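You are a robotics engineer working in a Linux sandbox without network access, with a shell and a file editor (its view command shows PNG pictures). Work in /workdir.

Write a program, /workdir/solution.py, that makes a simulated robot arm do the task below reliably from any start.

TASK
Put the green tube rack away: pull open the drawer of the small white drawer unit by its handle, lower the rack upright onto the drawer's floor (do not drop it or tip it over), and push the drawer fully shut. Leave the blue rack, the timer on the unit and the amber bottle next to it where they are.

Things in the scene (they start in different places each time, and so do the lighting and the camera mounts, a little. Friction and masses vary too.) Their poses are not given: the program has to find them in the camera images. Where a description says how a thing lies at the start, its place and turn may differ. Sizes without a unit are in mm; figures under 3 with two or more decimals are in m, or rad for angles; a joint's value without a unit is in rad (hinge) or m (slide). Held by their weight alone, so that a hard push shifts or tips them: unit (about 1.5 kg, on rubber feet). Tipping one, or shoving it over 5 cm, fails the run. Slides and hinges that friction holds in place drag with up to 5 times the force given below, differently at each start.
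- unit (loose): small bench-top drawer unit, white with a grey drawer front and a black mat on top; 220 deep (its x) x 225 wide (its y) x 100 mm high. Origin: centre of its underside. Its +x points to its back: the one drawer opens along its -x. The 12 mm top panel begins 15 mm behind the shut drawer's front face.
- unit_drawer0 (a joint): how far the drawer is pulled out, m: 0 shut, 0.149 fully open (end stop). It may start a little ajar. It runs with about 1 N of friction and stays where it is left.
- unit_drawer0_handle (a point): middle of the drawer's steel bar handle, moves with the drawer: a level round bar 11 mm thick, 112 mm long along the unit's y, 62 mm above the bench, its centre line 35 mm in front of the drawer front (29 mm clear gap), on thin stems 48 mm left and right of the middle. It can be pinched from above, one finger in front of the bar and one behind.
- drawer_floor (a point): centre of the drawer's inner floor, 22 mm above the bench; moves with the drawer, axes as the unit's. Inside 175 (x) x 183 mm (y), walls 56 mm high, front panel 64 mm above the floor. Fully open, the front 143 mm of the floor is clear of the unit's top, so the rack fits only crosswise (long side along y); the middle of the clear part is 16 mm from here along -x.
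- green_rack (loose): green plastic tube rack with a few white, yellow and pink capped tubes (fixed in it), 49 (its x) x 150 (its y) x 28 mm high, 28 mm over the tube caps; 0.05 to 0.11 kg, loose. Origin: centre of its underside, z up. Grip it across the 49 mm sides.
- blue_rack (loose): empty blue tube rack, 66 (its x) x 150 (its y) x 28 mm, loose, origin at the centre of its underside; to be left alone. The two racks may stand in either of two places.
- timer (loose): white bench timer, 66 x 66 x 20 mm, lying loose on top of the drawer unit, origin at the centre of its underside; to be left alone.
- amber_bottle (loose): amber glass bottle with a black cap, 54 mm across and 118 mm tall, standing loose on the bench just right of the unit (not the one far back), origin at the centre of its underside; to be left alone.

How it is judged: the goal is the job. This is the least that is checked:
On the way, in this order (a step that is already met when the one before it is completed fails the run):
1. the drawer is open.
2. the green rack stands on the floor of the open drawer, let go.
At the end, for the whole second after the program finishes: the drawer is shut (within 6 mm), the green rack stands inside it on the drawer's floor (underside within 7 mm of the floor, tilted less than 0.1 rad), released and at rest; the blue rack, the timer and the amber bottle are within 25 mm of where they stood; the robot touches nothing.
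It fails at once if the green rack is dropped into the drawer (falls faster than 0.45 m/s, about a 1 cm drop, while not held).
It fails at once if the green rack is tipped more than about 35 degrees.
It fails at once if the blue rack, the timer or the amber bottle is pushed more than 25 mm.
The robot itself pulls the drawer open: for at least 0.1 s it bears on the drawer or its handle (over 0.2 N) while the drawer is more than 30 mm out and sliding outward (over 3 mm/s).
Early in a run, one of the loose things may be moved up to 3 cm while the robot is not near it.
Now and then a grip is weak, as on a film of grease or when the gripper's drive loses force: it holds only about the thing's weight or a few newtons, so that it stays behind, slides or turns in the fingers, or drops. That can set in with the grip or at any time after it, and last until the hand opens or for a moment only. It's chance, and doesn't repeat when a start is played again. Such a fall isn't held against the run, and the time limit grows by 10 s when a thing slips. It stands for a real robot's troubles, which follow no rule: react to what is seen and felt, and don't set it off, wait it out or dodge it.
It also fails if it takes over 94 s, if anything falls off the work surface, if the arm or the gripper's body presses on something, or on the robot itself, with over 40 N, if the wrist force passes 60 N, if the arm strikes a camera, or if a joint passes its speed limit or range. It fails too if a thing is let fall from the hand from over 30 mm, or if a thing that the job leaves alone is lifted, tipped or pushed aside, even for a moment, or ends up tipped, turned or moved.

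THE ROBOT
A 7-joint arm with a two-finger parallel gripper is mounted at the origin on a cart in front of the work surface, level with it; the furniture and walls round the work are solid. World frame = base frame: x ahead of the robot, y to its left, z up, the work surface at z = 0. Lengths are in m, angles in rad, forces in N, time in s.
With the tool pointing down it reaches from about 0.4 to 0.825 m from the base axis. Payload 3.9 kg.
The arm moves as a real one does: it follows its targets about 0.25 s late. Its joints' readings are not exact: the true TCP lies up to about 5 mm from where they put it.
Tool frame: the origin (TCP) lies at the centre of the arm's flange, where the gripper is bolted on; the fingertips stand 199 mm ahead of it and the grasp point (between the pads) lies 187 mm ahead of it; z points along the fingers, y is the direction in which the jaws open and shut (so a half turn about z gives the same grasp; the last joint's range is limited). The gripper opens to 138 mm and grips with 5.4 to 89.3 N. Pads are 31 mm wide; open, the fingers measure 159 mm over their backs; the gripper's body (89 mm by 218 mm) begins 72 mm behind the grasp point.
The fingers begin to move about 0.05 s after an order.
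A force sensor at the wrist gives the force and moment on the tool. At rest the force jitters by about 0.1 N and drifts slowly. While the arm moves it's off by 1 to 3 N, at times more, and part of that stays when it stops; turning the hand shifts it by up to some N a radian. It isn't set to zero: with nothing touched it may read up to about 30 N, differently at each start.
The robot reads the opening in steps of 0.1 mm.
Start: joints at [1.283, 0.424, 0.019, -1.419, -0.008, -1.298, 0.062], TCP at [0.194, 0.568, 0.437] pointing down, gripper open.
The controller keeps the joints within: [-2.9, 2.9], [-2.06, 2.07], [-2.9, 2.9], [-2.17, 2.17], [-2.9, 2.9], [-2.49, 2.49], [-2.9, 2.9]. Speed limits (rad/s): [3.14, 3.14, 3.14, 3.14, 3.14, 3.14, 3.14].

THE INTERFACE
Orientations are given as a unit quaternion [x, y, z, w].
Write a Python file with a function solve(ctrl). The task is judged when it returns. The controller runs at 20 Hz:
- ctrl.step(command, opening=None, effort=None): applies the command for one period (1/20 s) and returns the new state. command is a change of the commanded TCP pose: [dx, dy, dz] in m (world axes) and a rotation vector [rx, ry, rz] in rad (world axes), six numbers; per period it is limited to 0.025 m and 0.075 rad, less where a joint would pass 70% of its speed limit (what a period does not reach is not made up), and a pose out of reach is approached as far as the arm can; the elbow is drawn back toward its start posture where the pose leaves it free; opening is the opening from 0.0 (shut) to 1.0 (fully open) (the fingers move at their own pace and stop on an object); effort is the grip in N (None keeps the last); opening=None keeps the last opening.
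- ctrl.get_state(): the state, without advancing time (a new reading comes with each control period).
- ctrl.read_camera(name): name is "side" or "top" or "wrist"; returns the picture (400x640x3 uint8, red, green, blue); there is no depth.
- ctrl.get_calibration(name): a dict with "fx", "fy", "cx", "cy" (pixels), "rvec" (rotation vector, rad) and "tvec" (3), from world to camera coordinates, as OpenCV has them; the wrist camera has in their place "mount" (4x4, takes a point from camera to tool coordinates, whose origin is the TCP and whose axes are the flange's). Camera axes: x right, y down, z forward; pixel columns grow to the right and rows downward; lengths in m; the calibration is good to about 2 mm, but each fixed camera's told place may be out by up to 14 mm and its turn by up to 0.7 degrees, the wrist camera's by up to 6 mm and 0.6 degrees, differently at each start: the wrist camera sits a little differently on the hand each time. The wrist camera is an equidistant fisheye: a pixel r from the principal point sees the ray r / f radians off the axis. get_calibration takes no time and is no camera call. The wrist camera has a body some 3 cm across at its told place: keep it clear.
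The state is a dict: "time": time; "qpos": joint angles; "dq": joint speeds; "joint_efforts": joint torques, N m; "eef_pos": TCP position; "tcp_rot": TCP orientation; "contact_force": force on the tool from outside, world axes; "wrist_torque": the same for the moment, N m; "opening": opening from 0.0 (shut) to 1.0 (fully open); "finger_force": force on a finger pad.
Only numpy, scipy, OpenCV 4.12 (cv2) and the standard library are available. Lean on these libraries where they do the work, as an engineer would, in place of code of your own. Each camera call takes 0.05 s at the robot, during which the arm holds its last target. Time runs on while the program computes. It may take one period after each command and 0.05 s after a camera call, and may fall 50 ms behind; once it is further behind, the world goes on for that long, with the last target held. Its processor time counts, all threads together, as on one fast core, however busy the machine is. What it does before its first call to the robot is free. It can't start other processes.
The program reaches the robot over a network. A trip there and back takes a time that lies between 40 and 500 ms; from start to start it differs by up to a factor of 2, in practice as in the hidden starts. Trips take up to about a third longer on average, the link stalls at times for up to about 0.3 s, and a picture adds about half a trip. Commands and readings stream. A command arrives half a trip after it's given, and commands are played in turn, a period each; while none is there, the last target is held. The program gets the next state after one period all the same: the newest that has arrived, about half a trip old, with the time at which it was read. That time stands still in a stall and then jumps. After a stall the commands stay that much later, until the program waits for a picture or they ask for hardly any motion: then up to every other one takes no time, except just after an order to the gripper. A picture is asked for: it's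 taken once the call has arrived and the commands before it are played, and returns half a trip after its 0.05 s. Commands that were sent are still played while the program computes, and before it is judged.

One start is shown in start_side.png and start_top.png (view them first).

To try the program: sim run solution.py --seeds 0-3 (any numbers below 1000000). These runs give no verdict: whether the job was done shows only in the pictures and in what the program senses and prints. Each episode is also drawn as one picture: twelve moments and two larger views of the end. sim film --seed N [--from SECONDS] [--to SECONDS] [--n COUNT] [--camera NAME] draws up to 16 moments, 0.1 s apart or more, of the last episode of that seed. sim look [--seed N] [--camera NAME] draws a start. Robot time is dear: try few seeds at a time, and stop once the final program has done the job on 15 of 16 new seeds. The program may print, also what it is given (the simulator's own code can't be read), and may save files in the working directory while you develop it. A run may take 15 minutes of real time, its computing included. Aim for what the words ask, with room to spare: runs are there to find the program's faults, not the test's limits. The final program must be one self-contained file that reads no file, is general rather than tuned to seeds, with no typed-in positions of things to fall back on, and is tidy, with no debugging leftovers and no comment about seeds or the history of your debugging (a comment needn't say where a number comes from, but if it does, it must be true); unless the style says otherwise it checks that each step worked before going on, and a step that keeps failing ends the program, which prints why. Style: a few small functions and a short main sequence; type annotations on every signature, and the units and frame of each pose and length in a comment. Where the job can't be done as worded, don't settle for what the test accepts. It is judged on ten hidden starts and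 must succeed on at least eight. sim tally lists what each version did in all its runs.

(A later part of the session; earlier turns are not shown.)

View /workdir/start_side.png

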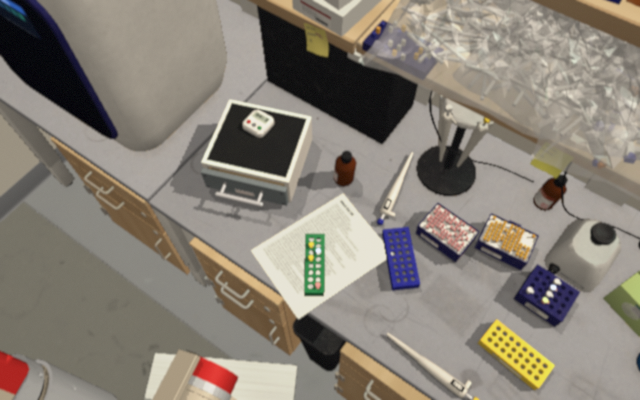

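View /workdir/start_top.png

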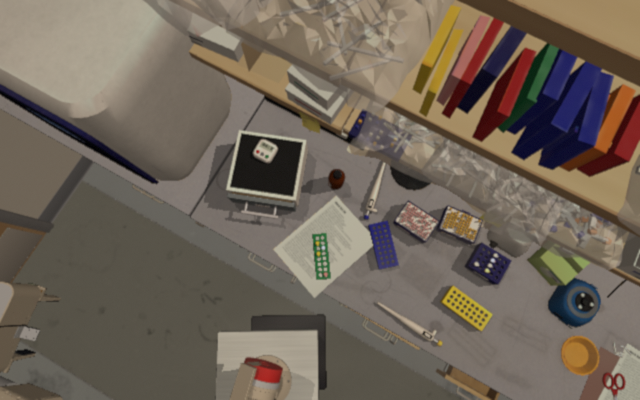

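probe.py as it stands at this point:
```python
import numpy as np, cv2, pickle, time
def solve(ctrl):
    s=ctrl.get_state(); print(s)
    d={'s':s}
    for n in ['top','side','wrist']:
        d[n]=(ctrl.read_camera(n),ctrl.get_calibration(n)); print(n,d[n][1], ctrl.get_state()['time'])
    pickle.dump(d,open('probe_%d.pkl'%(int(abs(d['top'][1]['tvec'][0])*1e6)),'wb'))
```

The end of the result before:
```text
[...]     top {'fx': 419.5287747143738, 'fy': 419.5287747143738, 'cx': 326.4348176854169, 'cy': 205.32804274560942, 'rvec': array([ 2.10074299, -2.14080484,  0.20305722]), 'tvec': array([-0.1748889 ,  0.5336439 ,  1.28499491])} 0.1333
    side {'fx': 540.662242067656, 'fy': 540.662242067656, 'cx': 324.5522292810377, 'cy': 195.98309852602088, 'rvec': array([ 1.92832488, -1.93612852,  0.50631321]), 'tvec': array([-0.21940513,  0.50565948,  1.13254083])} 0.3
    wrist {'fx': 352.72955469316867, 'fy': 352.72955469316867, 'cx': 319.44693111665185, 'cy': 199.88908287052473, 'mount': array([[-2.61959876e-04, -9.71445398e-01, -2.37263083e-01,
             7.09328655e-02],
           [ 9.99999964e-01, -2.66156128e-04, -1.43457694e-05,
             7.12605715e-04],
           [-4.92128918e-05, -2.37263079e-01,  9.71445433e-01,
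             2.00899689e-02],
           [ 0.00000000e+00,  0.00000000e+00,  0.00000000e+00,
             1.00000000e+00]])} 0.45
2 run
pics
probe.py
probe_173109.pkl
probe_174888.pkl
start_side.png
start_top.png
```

```bash
cd /workdir; python3 -c "
import cv2,numpy as np
im=[cv2.imread(f'pics/look_{i}.png') for i in range(1,8)]
print([i.shape for i in im])
c=[cv2.resize(i[90:340,170:450],None,fx=2.3,fy=2.3,interpolation=cv2.INTER_CUBIC) for i in im[:6]]
cv2.imwrite('m.png',np.vstack([np.hstack(c[:3]),np.hstack(c[3:])]))
import pickle
d=pickle.load(open('probe_173109.pkl','rb'))
for n in ['top','side']:
  c=d[n][1];R=cv2.Rodrigues(c['rvec'])[0];o=-R.T@c['tvec'];print(o)
  if n=='top':
    for u,v,z in [(267,167,.1),(259,214,.062),(321,256,.028),(384,245,.028),(337,178,.06),(300,110,0.3)]:
      r=R.T@np.array([(u-c['cx'])/c['fx'],(v-c['cy'])/c['fy'],1]);print(o+r*(z-o[2])/r[2])
"
```

View /workdir/m.png

View /workdir/pics/look_7.png

```text
[(400, 640, 3), (400, 640, 3), (400, 640, 3), (400, 640, 3), (400, 640, 3), (400, 640, 3), (400, 640, 3)]
[ 0.28642864 -0.17532052  1.37345836]
[0.6906704  0.00854388 0.1       ]
[0.54659746 0.03632287 0.062     ]
[ 0.4144941  -0.15980397  0.028     ]
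[ 0.44779062 -0.36267777  0.028     ]
[ 0.6638038  -0.21397464  0.06      ]
[ 0.790387   -0.10791682  0.3       ]
[-0.13505471 -0.22617487  1.21011351]
```

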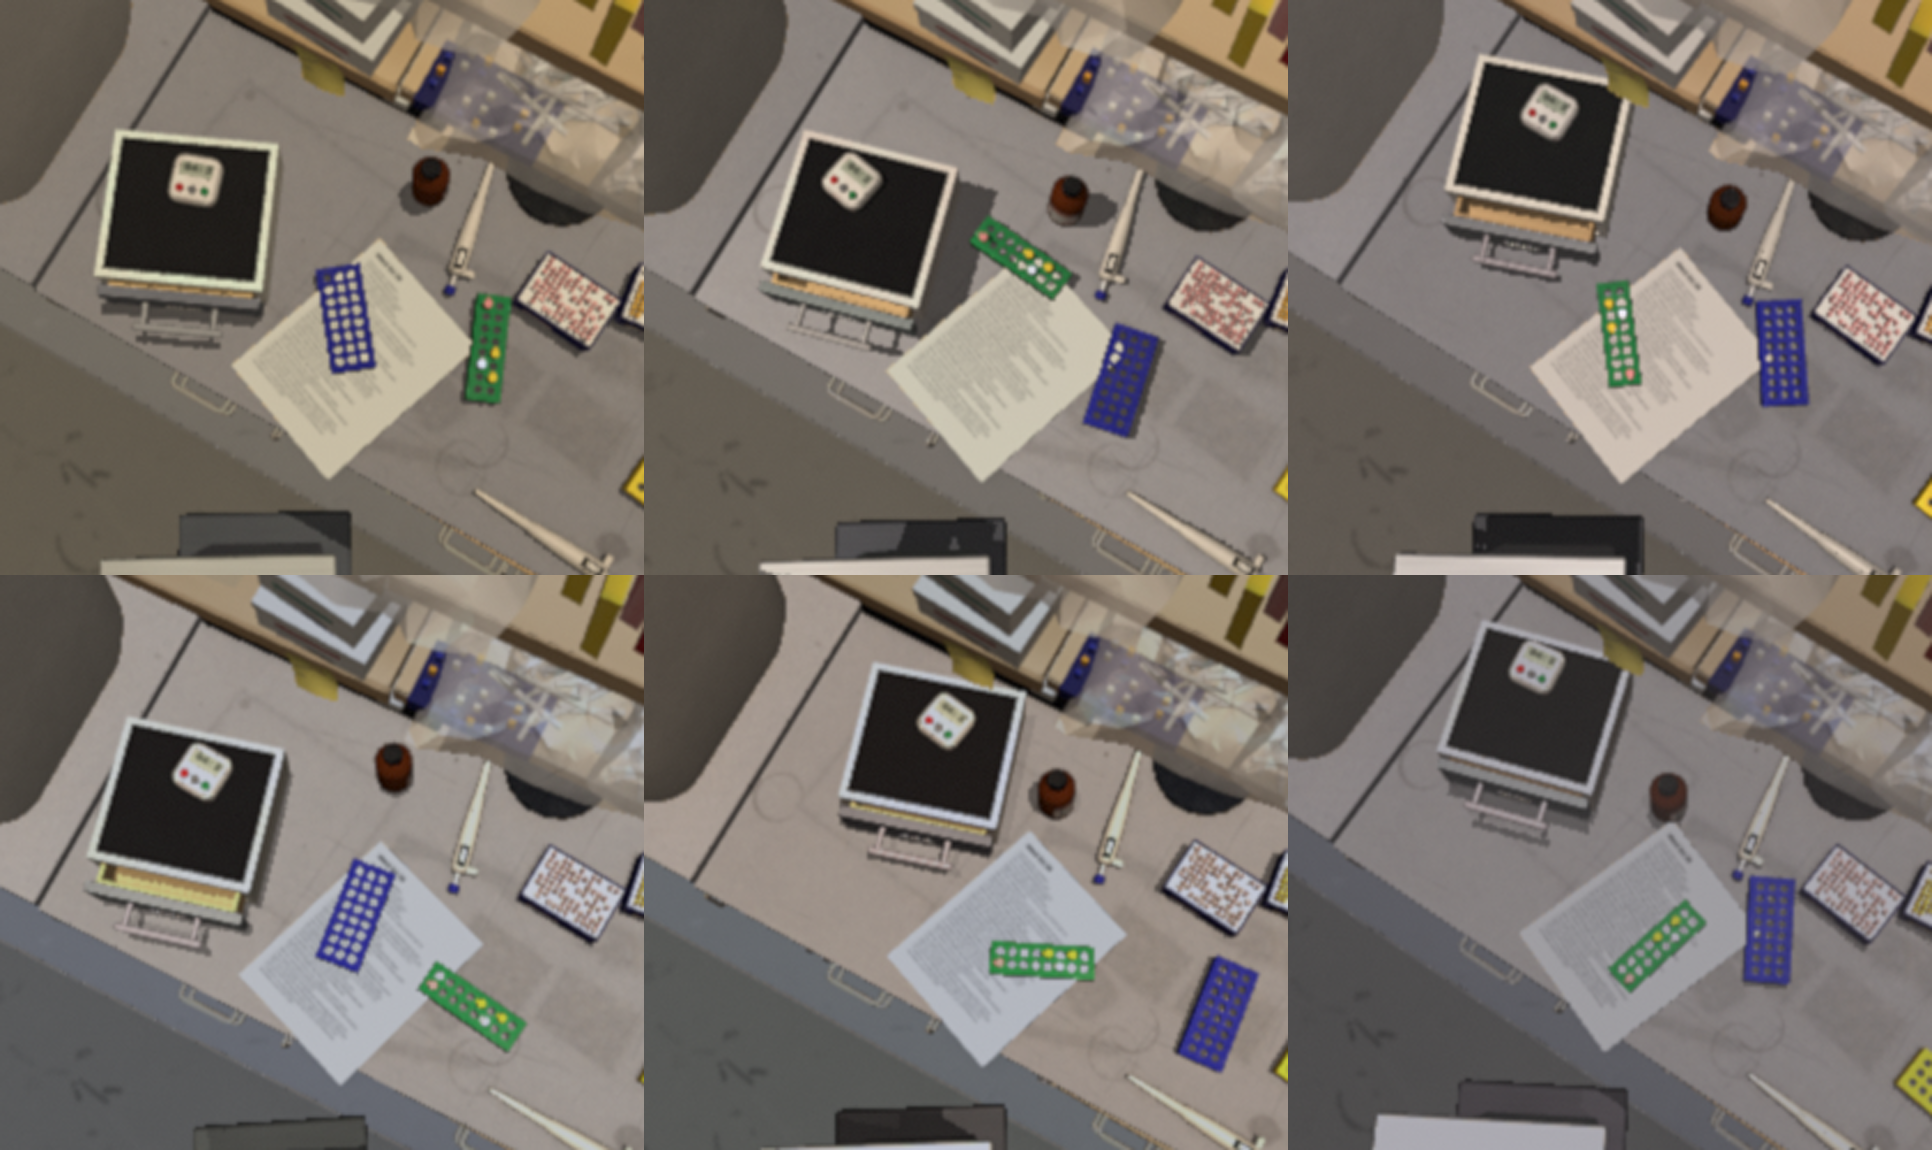

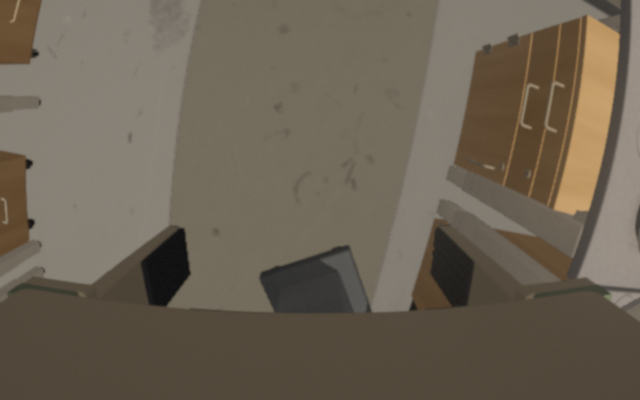

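```bash
cd /workdir; mkdir -p data; cat > probe.py <<'E'
import numpy as np, cv2, pickle
from scipy.spatial.transform import Rotation as Rot
def down(yaw): return Rot.from_euler('z',yaw)*Rot.from_euler('x',np.pi)
def ortho(img,c,z):
    xs,ys=np.meshgrid(np.arange(.25,.95,.002),np.arange(-.6,.4,.002))
    P=np.stack([xs,ys,xs*0+z],-1)@cv2.Rodrigues(c['rvec'])[0].T+c['tvec']
    return cv2.remap(img,(P[...,0]/P[...,2]*c['fx']+c['cx']).astype('f4'),(P[...,1]/P[...,2]*c['fy']+c['cy']).astype('f4'),1)
def best(mask,size):
    rs=[cv2.minAreaRect(k) for k in cv2.findContours(mask.astype('u1'),cv2.RETR_LIST,1)[0]]
    r=min(rs,key=lambda r:np.abs(np.sort(r[1])*.002-size).sum())
    a=np.radians(r[2])+(np.pi/2 if r[1][0]>r[1][1] else 0)
    print(np.array(r[0])*.002+[.25,-.6],np.array(r[1])*.002,np.degrees((a+np.pi/2)%np.pi-np.pi/2))
    return np.array(r[0])*.002+[.25,-.6],(a+np.pi/2)%np.pi-np.pi/2
def solve(ctrl):
    log=[];shots=[]
    def snap(n):
        im=ctrl.read_camera(n);shots.append((n,im,ctrl.get_calibration(n),ctrl.get_state()));return im,ctrl.get_calibration(n)
    def move(p,R,op=None):
        s=ctrl.get_state();d=np.r_[p-s['eef_pos'],(R*Rot.from_quat(s['tcp_rot']).inv()).as_rotvec()]
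        n=int(max(np.linalg.norm(d[:3])/.25,np.linalg.norm(d[3:])/.9,.4)*20)
        for w in np.diff(.5-.5*np.cos(np.linspace(0,np.pi,n+1))): log.append(ctrl.step(d*w,op))
        for i in range(20): log.append(ctrl.step(np.zeros(6)))
        print('err',[np.round(1000*np.linalg.norm(l['eef_pos']-p),1) for l in log[-20::2]],np.round(1000*(log[-1]['eef_pos']-p),1),np.round((R*Rot.from_quat(log[-1]['tcp_rot']).inv()).as_rotvec(),4),log[-1]['qpos'].round(2),log[-1]['contact_force'].round(1))
    im,c=snap('top');snap('side')
    u,a=best(ortho(im,c,.1).max(2)<70,[.185,.205])
    h=cv2.cvtColor(ortho(im,c,.028),cv2.COLOR_RGB2HSV)
    r,b=best(cv2.inRange(h,(55,90,40),(85,255,255)),[.049,.15])
    ex=np.array([np.cos(a),np.sin(a)]);ey=np.array([-ex[1],ex[0]])
    move(np.r_[u-ex*.16,.42],down(a));snap('wrist')
    move(np.r_[u-ex*.12+ey*.04,.40],down(a-np.pi/2));snap('wrist')
    move(np.r_[u-ex*.155,.34],down(a-np.pi/2),.21);snap('wrist');snap('top');snap('side')
    y=b-np.pi/2
    if y<-2.2:y+=np.pi
    move(np.r_[r,.36],down(y),.7);snap('wrist')
    move(np.r_[r,.28],down(y),.7);snap('wrist')
    pickle.dump((log,shots),open('data/p_%d.pkl'%(int(abs(c['tvec'][0])*1e6)),'wb'))
E
sim run probe.py --seeds 0-1; sim run probe.py --seeds 4;  python3 -c "
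import cv2,numpy as np,pickle,glob
rows=[]
for f in sorted(glob.glob('data/p_*')):
  log,sh=pickle.load(open(f,'rb'));rows.append(np.vstack([s[1] for s in sh[2:] if s[0]!='top']))
cv2.imwrite('m.png',np.hstack(rows)[...,::-1])"
```

View /workdir/m.png

```text
seed 0: ran (14.57 s)
  peaks (forces smoothed over 0.04 s; joint_speed as a share of its limit): {'wrist_N': 2.42, 'joint_speed': 0.5}
  printed:
    [ 0.69860858 -0.00306842] [0.20031992 0.17897092] -17.487998962402315
    [ 0.46795023 -0.10733936] [0.04506907 0.1471808 ] 70.34617614746094
    err [np.float64(20.4), np.float64(12.7), np.float64(10.2), np.float64(8.3), np.float64(7.7), np.float64(7.1), np.float64(6.4), np.float64(6.2), np.float64(6.4), np.float64(7.7)] [ 4.2 -3.   6.6] [ 0.0079  0.0052 -0.0005] [ 0.34  0.4  -0.29 -1.53  0.11 -1.23  0.34] [  8.5  11.3 -23.4]
    err [np.float64(8.7), np.float64(7.0), np.float64(6.0), np.float64(4.6), np.float64(3.4), np.float64(2.3), np.float64(2.3), np.float64(3.1), np.float64(3.1), np.float64(1.7)] [ 1.3  0.3 -0.5] [-0.0009  0.0024 -0.0004] [ 0.35  0.51 -0.28 -1.42  0.15 -1.23  1.93] [  7.1  10.4 -23.2]
    err [np.float64(49.9), np.float64(28.8), np.float64(13.7), np.float64(5.2), np.float64(2.0), np.float64(0.7), np.float64(1.1), np.float64(1.3), np.float64(1.3), np.float64(1.3)] [-1.2 -0.1 -0.6] [ 0.     -0.0027 -0.0002] [ 0.28  0.45 -0.2  -1.66  0.1  -1.04  1.93] [  6.8  10.1 -23.2]
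    err [np.float64(11.4), np.float64(5.3), np.float64(2.0), np.float64(1.2), np.float64(1.2), np.float64(0.8), np.float64(0.7), np.float64(0.9), np.float64(1.1), np.float64(1.3)] [-1.2  0.3  0.8] [ 0.0004  0.0011 -0.0008] [-0.17  0.26  0.01 -1.86 -0.   -1.02  0.19] [  8.3  11.5 -24. ]
    err [np.float64(53.1), np.float64(31.6), np.float64(16.7), np.float64(9.4), np.float64(5.0), np.float64(3.3), np.float64(2.4), np.float64(2.0), np.float64(1.7), np.float64(1.6)] [ 1.5 -0.3  0.1] [0.0001 0.0011 0.0004] [-0.14  0.38 -0.02 -1.94  0.01 -0.82  0.18] [  9.   11.5 -23.2]
seed 1: ran (14.28 s)
  peaks (forces smoothed over 0.04 s; joint_speed as a share of its limit): {'wrist_N': 2.59, 'joint_speed': 0.69}
  printed:
    [0.60448779 0.0473902 ] [0.1989976 0.1782365] -6.340187072753905
    [ 0.41618919 -0.35886485] [0.04964849 0.14795908] 80.5376739501953
    err [np.float64(22.9), np.float64(10.9), np.float64(9.0), np.float64(8.7), np.float64(7.9), np.float64(7.4), np.float64(7.0), np.float64(6.8), np.float64(6.9), np.float64(7.7)] [ 4.2 -2.9  6.5] [ 0.0069  0.0069 -0.0002] [ 0.51  0.22 -0.35 -1.77  0.07 -1.17  0.25] [  0.4 -12.6  -6.9]
    err [np.float64(8.8), np.float64(7.2), np.float64(6.6), np.float64(5.0), np.float64(3.5), np.float64(2.6), np.float64(2.3), np.float64(2.4), np.float64(2.8), np.float64(2.1)] [ 0.7  0.3 -1.4] [-0.0006  0.     -0.    ] [ 0.51  0.33 -0.31 -1.7   0.11 -1.13  1.85] [  0.3 -11.   -6.5]
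    err [np.float64(51.1), np.float64(30.4), np.float64(12.7), np.float64(4.1), np.float64(1.5), np.float64(1.5), np.float64(1.9), np.float64(2.2), np.float64(2.4), np.float64(2.4)] [-2.  -0.6 -1.3] [ 0.0006 -0.0051 -0.    ] [ 0.42  0.29 -0.25 -1.91  0.09 -0.96  1.81] [  0.8 -11.1  -5.8]
    err [np.float64(39.0), np.float64(21.5), np.float64(12.7), np.float64(8.8), np.float64(6.5), np.float64(5.3), np.float64(4.9), np.float64(4.6), np.float64(4.5), np.float64(4.4)] [ 0.5  4.3 -0.4] [ 0.     -0.      0.0134] [-0.6   0.4  -0.07 -1.67  0.03 -1.07 -0.49] [  0.8 -12.6  -6.2]
    err [np.float64(53.9), np.float64(32.3), np.float64(17.1), np.float64(8.8), np.float64(4.8), np.float64(2.5), np.float64(1.5), np.float64(0.9), np.float64(0.6), np.float64(0.4)] [-0.1 -0.   0.4] [0.0001 0.0007 0.0005] [-0.62  0.49 -0.05 -1.76  0.03 -0.89 -0.51] [  0.2 -12.6  -5.5]
seed 0 drawn, picture: /workdir/pics/film_4_0.png
seed 1 drawn, picture: /workdir/pics/film_4_1.png
2 run
seed 4: ran (16.5 s)
  peaks (forces smoothed over 0.04 s; joint_speed as a share of its limit): {'wrist_N': 2.43, 'joint_speed': 0.62}
  printed:
    [0.62854514 0.031961  ] [0.19790439 0.17770213] -16.898651123046857
    [ 0.33250496 -0.3310495 ] [0.1450818  0.04657815] -39.289405822753935
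    err [np.float64(35.4), np.float64(19.3), np.float64(10.3), np.float64(9.5), np.float64(8.5), np.float64(7.7), np.float64(7.1), np.float64(6.7), np.float64(6.5), np.float64(7.0)] [ 4.1 -2.7  5.7] [ 0.0084  0.0037 -0.0003] [ 0.5   0.28 -0.35 -1.69  0.09 -1.18  0.43] [-15.6   0.4  -5.6]
    err [np.float64(14.8), np.float64(10.7), np.float64(8.1), np.float64(6.7), np.float64(6.0), np.float64(4.5), np.float64(2.9), np.float64(2.2), np.float64(2.2), np.float64(2.9)] [ 0.6  0.4 -3.1] [ 0.0016 -0.0033 -0.0001] [ 0.5   0.4  -0.33 -1.6   0.14 -1.16  2.  ] [-14.3  -0.4  -5.6]
    err [np.float64(64.0), np.float64(41.2), np.float64(21.4), np.float64(9.6), np.float64(3.8), np.float64(2.0), np.float64(1.5), np.float64(1.4), np.float64(1.5), np.float64(1.6)] [-1.3 -0.4 -0.9] [ 0.0003 -0.003   0.0001] [ 0.41  0.35 -0.23 -1.83  0.09 -0.98  2.  ] [-14.2   0.4  -5.3]
    err [np.float64(16.2), np.float64(10.6), np.float64(6.8), np.float64(4.2), np.float64(2.7), np.float64(1.5), np.float64(0.8), np.float64(0.5), np.float64(0.6), np.float64(0.3)] [ 0.1 -0.  -0.1] [ 0.0006 -0.0008 -0.0019] [-0.67  0.26 -0.05 -1.87  0.01 -1.01 -1.61] [-16.1  -0.7  -4.9]
    err [np.float64(66.5), np.float64(43.0), np.float64(22.4), np.float64(12.5), np.float64(6.0), np.float64(3.2), np.float64(1.8), np.float64(1.0), np.float64(0.6), np.float64(0.4)] [ 0.  -0.1  0.2] [0.0002 0.0006 0.0007] [-0.67  0.36 -0.06 -1.97  0.03 -0.81 -1.63] [-15.8  -1.   -5.2]
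seed 4 drawn, picture: /workdir/pics/film_5_4.png
1 run
```

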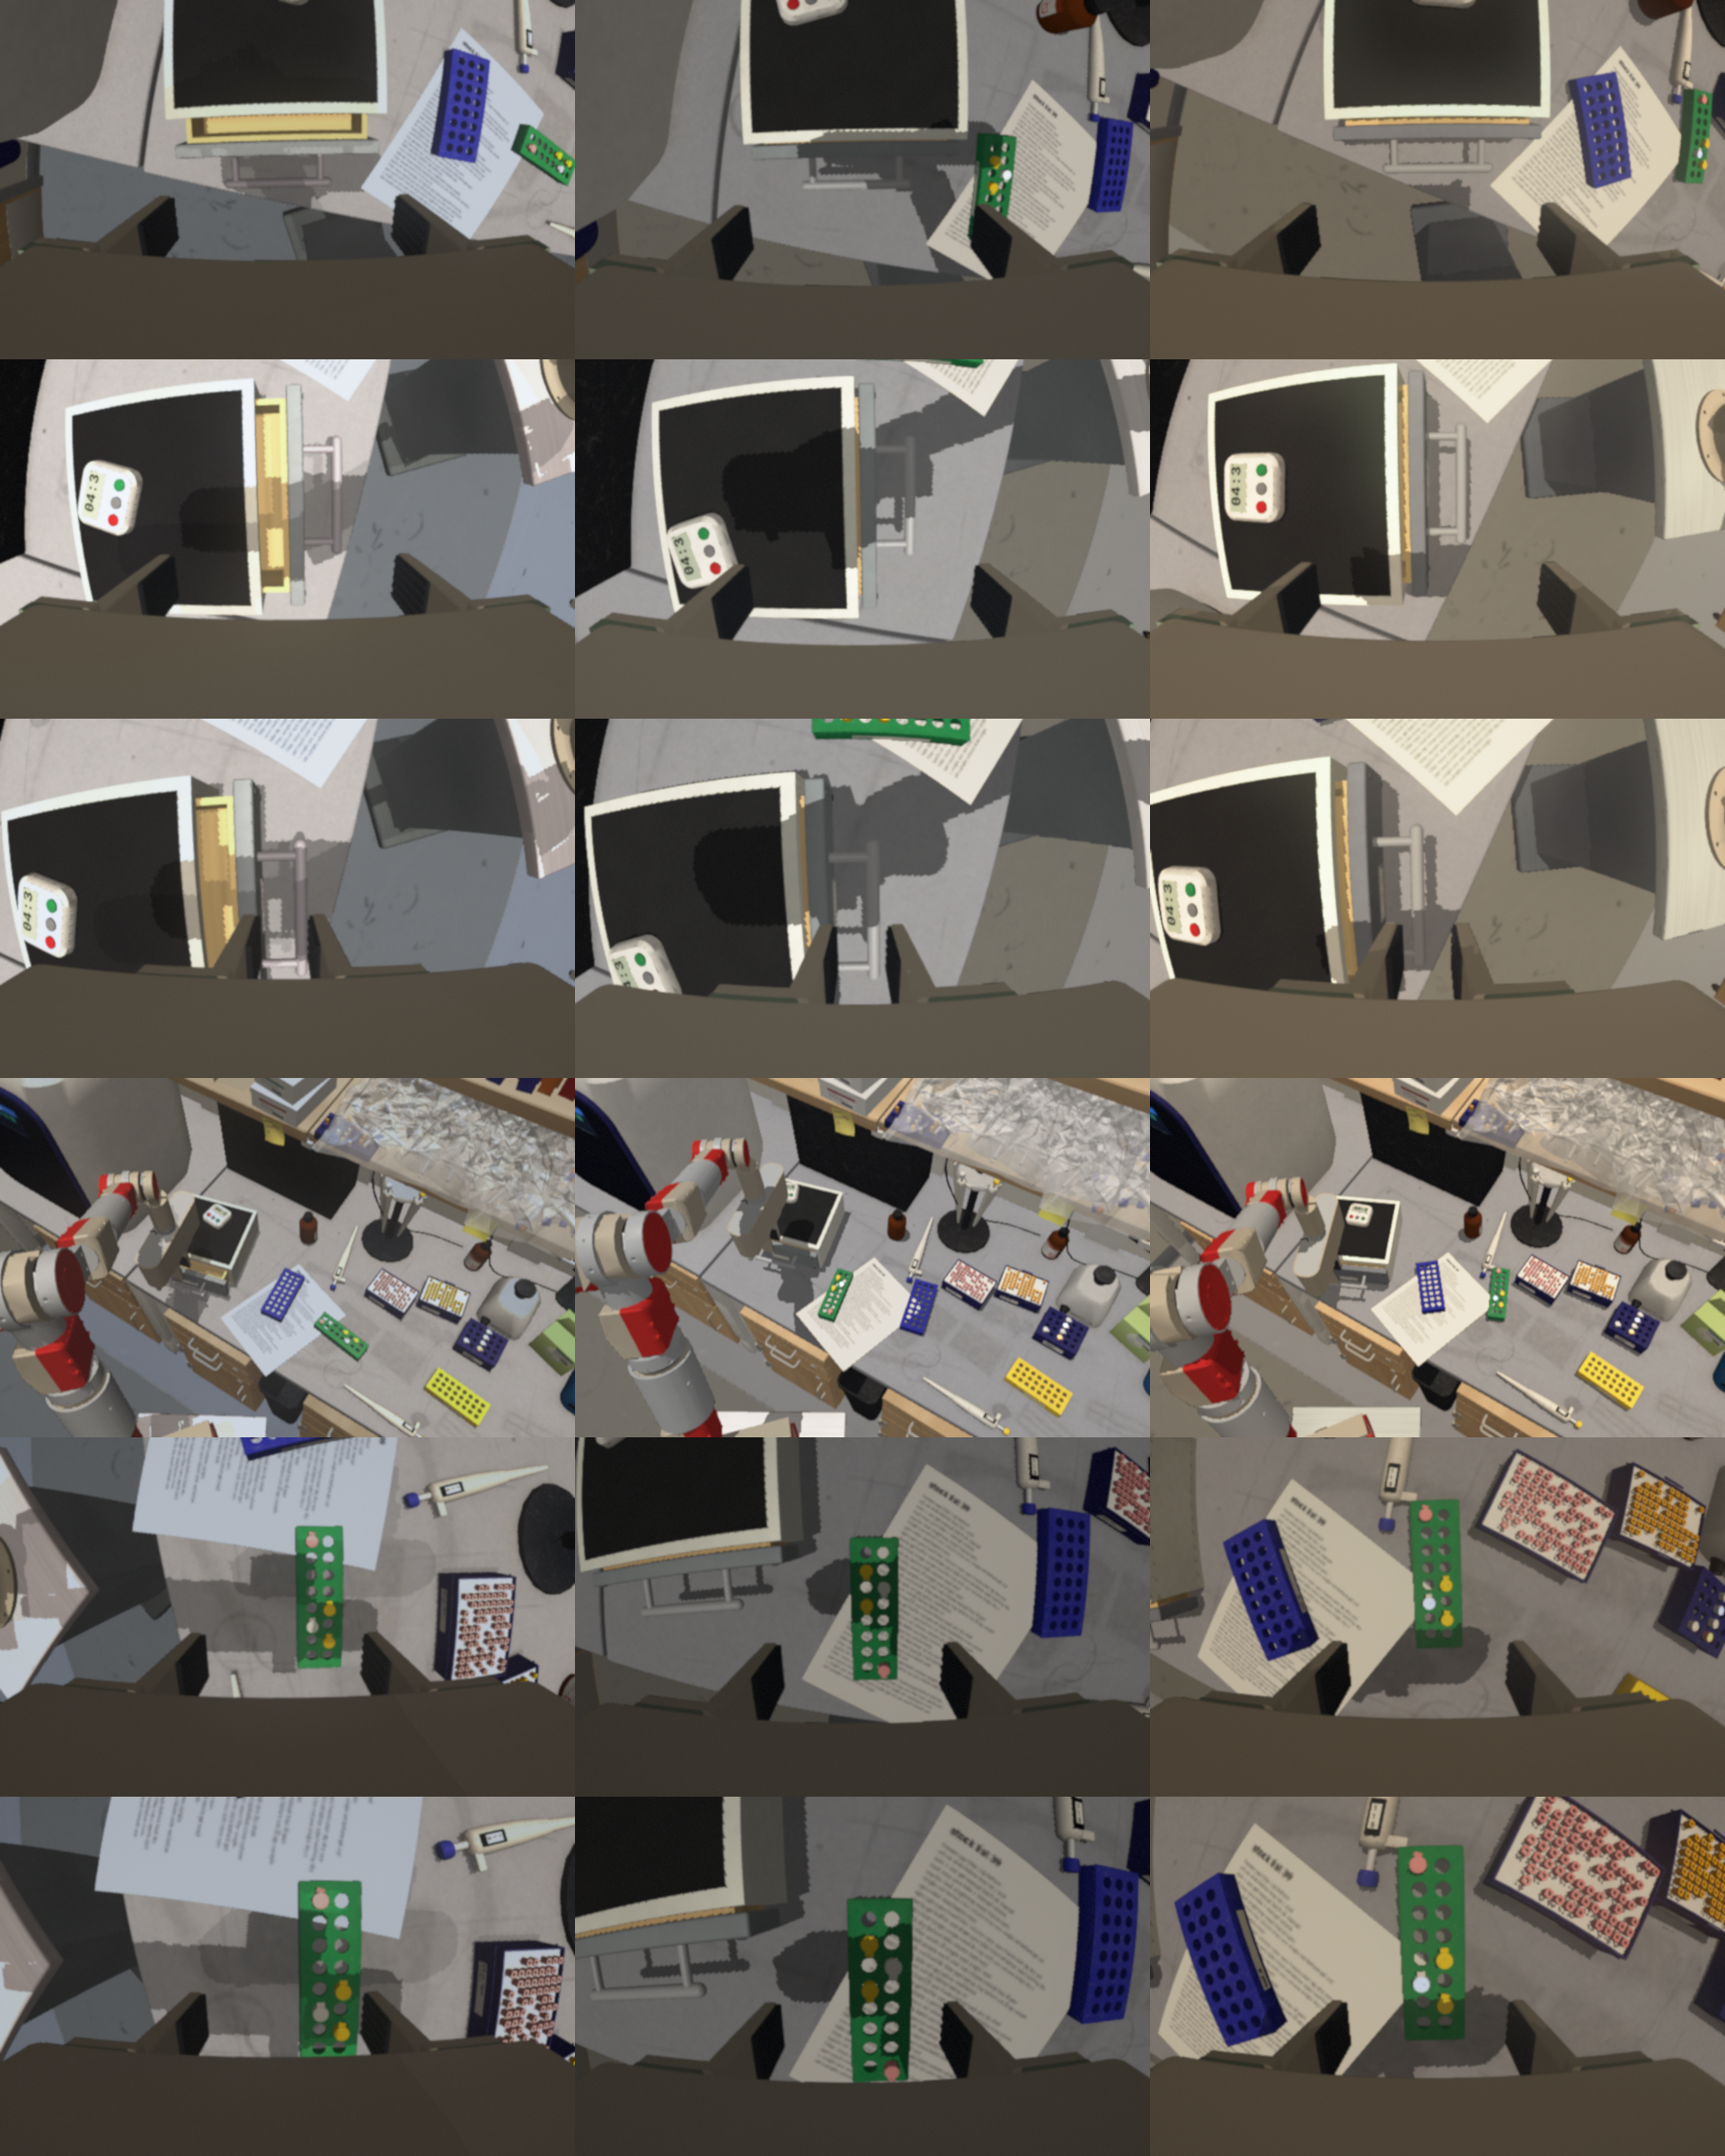

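```bash
cd /workdir; for s in $(seq 7 46); do sim look --seed $s --camera top; done | awk '{print $2}' > l.txt; python3 -c "
import cv2,numpy as np,pickle,glob
c=[cv2.putText(cv2.resize(cv2.imread(f)[100:320,190:430],None,fx=1.05,fy=1.05,interpolation=cv2.INTER_CUBIC),str(i+7),(3,220),0,.6,(255,255,255)) for i,f in enumerate(open('l.txt').read().split())]
cv2.imwrite('m.png',np.vstack([np.hstack(c[i:i+8]) for i in range(0,40,8)]))
from scipy.spatial.transform import Rotation as R
from scipy.optimize import least_squares
L=[s for f in glob.glob('data/p_*') for s in pickle.load(open(f,'rb'))[0][::8]]
import itertools
def fk(q,p,sg):
  r=R.identity();x=np.zeros(3)
  for i in range(7):
    r=r*R.from_euler('zy'[i%2],q[i]*sg[i])
    if i%2==0:x=x+r.apply([0,0,p[i//2]])
  return x
sg=[1,1,1,-1,1,-1,1]
o=least_squares(lambda p:np.concatenate([fk(s['qpos'],p,sg)-s['eef_pos'] for s in L]),[.3,.4,.4,.2]);print(o.x,np.abs(o.fun).max())
print([round(s['time'],2) for s in pickle.load(open(glob.glob('data/p_*')[0],'rb'))[0][:80]])
"; sim film --seed 0 --from 12 --to 14 --n 4 --camera side
```

View /workdir/m.png

View /workdir/pics/film_4_0.png

```text
[1.17681907 0.3750389  0.43645523 0.9505614 ] 0.04570480371373967
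[0.33, 0.39, 0.43, 0.49, 0.54, 0.59, 0.63, 0.69, 0.72, 0.78, 0.84, 0.89, 0.94, 0.98, 1.04, 1.09, 1.14, 1.19, 1.23, 1.29, 1.34, 1.39, 1.44, 1.48, 1.54, 1.59, 1.64, 1.69, 1.74, 1.78, 1.84, 1.89, 1.94, 1.99, 2.04, 2.09, 2.14, 2.18, 2.24, 2.29, 2.34, 2.39, 2.43, 2.48, 2.53, 2.59, 2.63, 2.69, 2.74, 2.78, 2.84, 2.89, 2.94, 2.99, 3.02, 3.09, 3.14, 3.18, 3.23, 3.29, 3.33, 3.38, 3.44, 3.49, 3.54, 3.58, 3.64, 3.69, 3.74, 3.79, 4.05, 4.1, 4.15, 4.2, 4.25, 4.3, 4.35, 4.39, 4.45, 4.49]
picture: /workdir/pics/part_0_0.png
```

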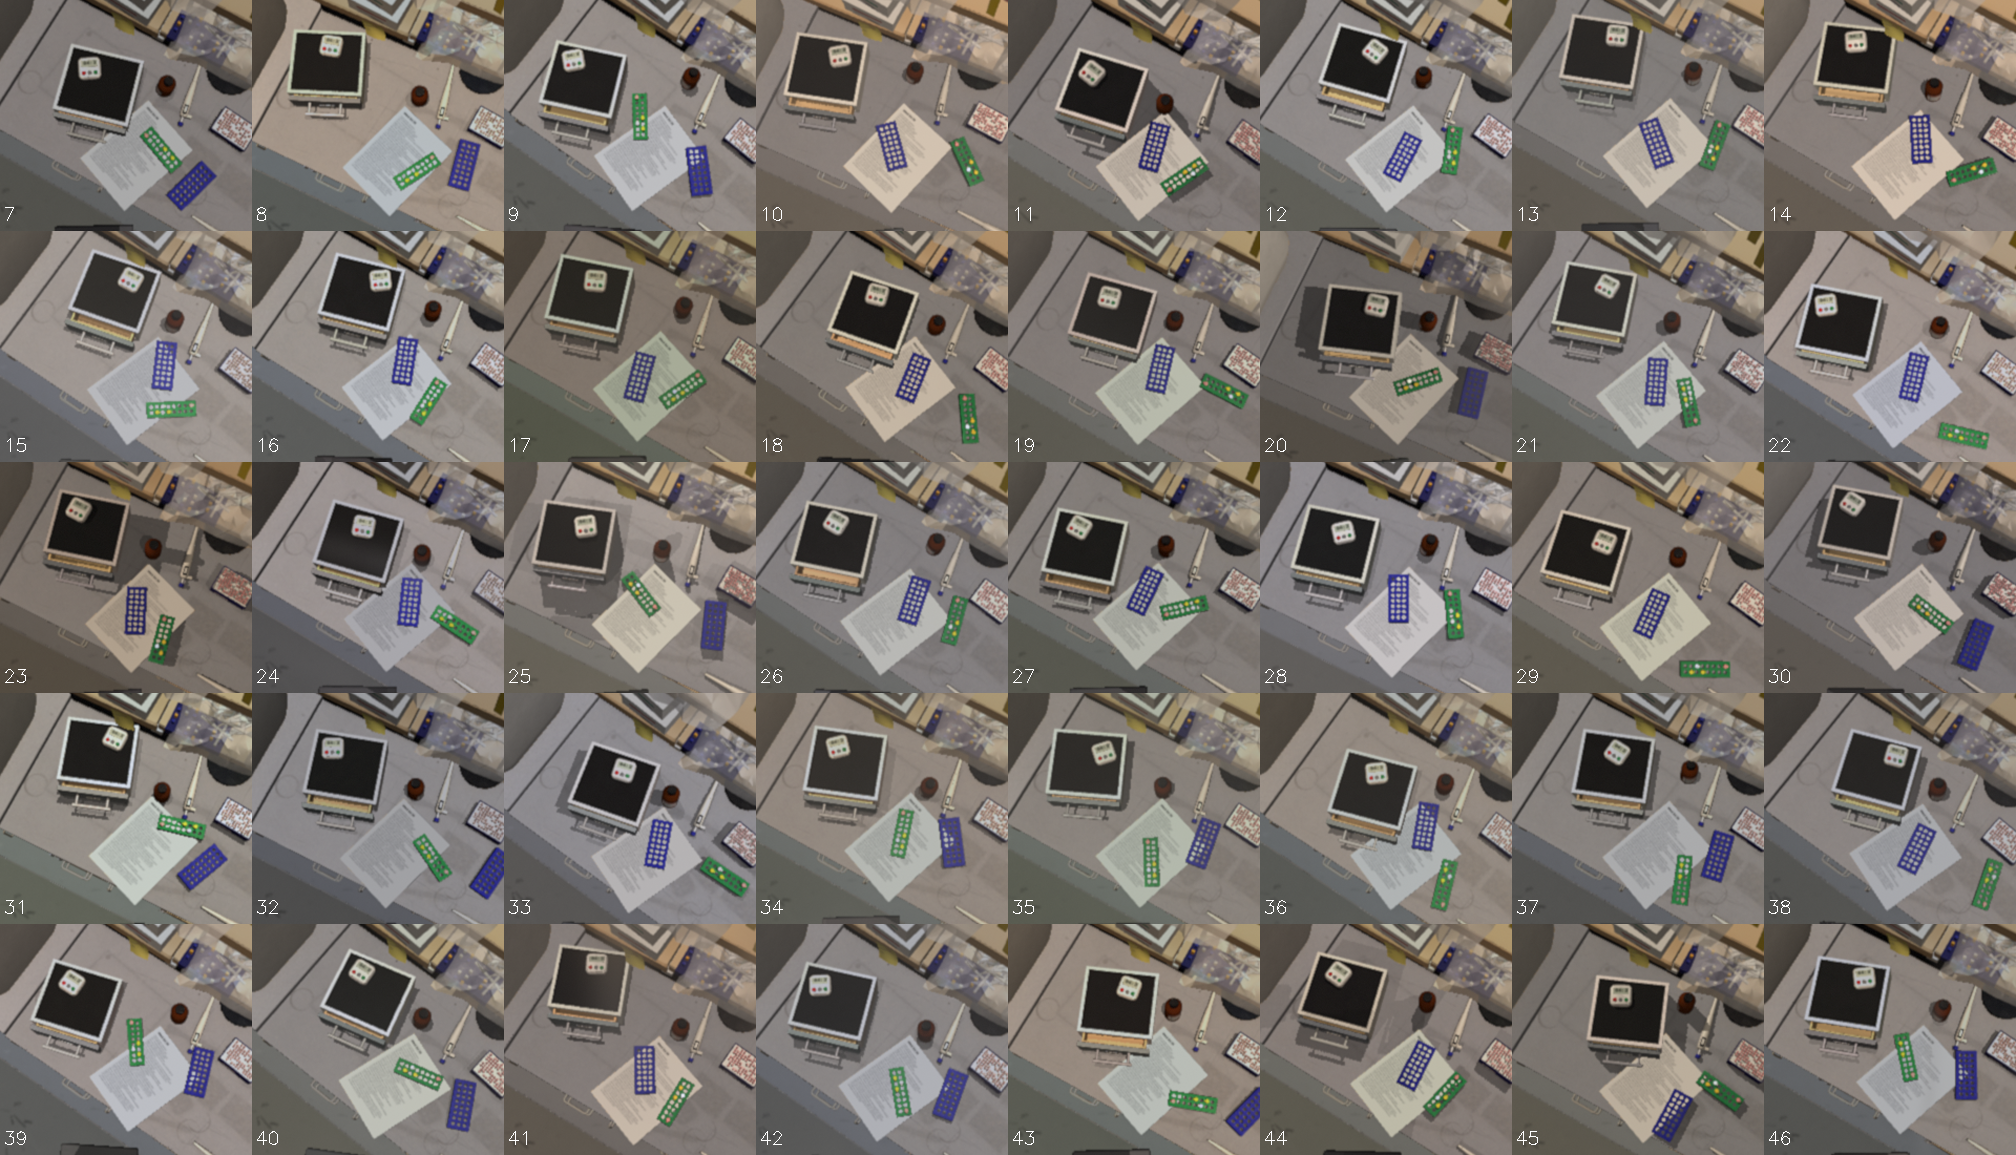

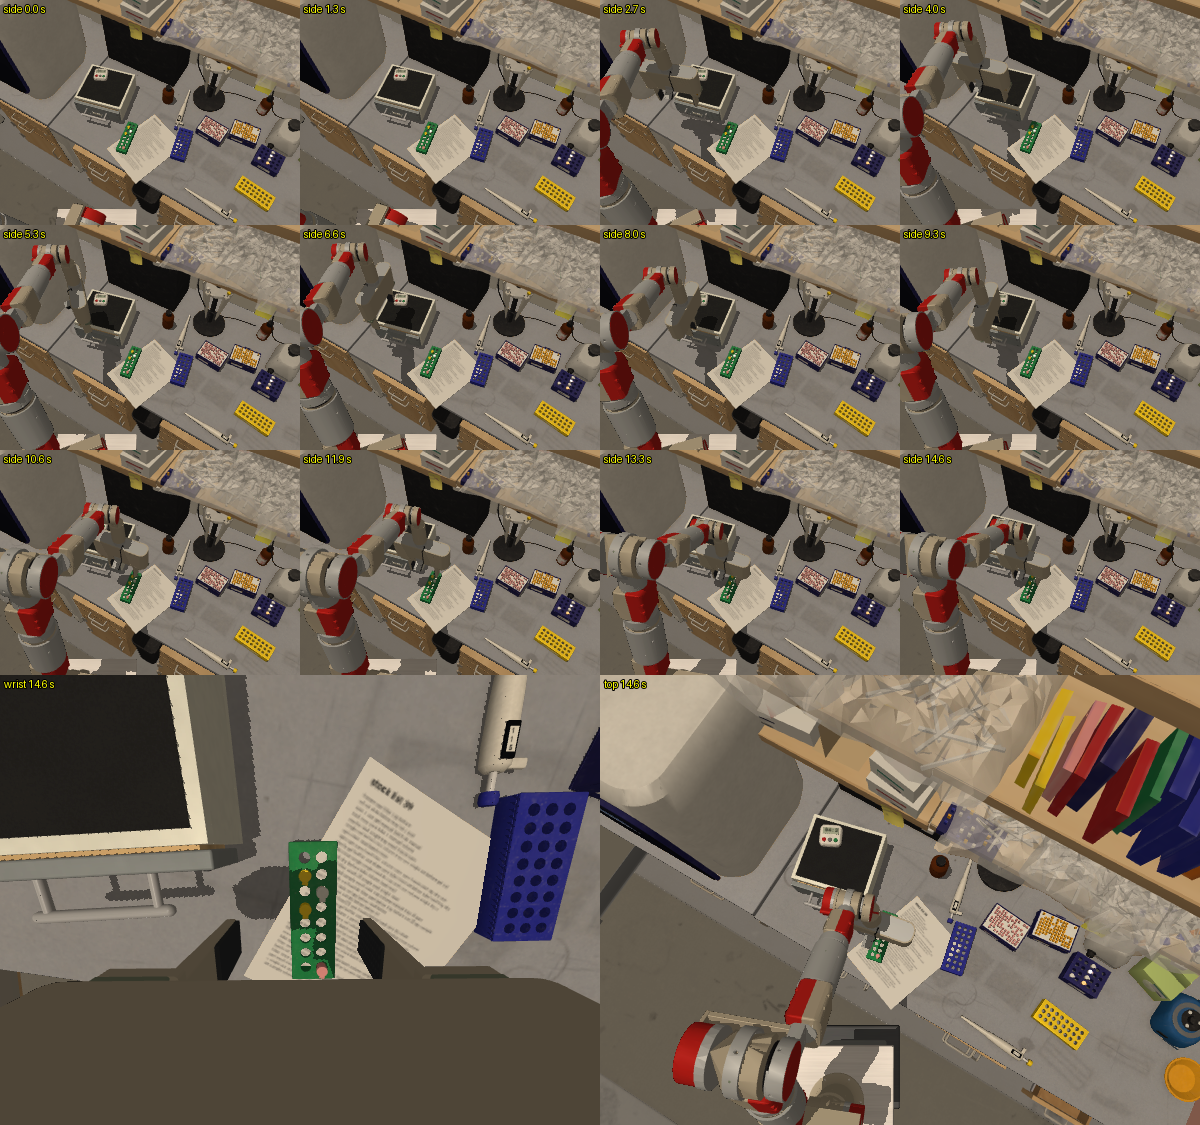

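```bash
cd /workdir; cat > an.py <<'E'
import cv2,numpy as np,pickle,glob
from scipy.spatial.transform import Rotation as R
from scipy.optimize import least_squares
D=[pickle.load(open(f,'rb')) for f in sorted(glob.glob('data/p_*'))]
L=[s for d in D for s in d[0][::8]]
def fk(q,p,sg):
  r=R.identity();x=np.zeros(3)
  for i in range(7):
    r=r*R.from_euler('zy'[i%2],q[i]*sg[i])
    if i%2==0:x=x+r.apply(p[i//2*3:i//2*3+3])
    if i==5:x=x+r.apply([p[12],p[13],0])
  return x
sg=[1,1,1,-1,1,-1,1]
p0=np.array([0,0,.3,0,0,.4,0,0,.4,0,0,.2,0,0])
o=least_squares(lambda p:np.concatenate([fk(s['qpos'],p,sg)-s['eef_pos'] for s in L]+[1e-4*(p-p0)]),p0);print(o.x.round(4),np.abs(o.fun).max())
def proj(P,c):
  M=np.linalg.inv(c['mount']);Q=P@M[:3,:3].T+M[:3,3];r=np.hypot(Q[...,0],Q[...,1]);k=np.arctan2(r,Q[...,2])/r
  return (Q[...,0]*k*c['fx']+c['cx']).astype('f4'),(Q[...,1]*k*c['fx']+c['cy']).astype('f4')
rows=[]
for d in D:
  row=[]
  for i in (3,7):
    n,im,c,s=d[1][i]
    y,z=np.meshgrid(np.arange(-.12,.12,.00025),np.arange(.22,.1,-.00025))
    o=cv2.remap(im,*proj(np.stack([y*0+.0155,y,z],-1),c),2);o=(255*(o/255)**.6).astype('u1');o[::40,::4]=255;o[::4,::40]=255;row.append(o)
  rows.append(np.hstack(row))
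cv2.imwrite('m.png',np.vstack(rows)[...,::-1])
print([round(s['opening'],2) for s in D[0][0][120:180]])
E
python3 an.py
```

View /workdir/m.png

```text
[ 0.      0.0656  0.2339 -0.     -0.057   0.5019  0.     -0.0207  0.4061
  0.      0.      0.1441  0.     -0.0207] 1.0190000055643767e-05
[1.0, 1.0, 0.99, 0.91, 0.82, 0.72, 0.64, 0.56, 0.48, 0.33, 0.28, 0.22, 0.21, 0.21, 0.21, 0.21, 0.21, 0.21, 0.21, 0.21, 0.21, 0.21, 0.21, 0.21, 0.21, 0.21, 0.21, 0.21, 0.21, 0.21, 0.22, 0.29, 0.38, 0.47, 0.55, 0.65, 0.68, 0.69, 0.7, 0.7, 0.7, 0.7, 0.7, 0.7, 0.7, 0.7, 0.7, 0.7, 0.7, 0.7, 0.7, 0.7, 0.7, 0.7, 0.7, 0.7, 0.7, 0.7, 0.7, 0.7]
```

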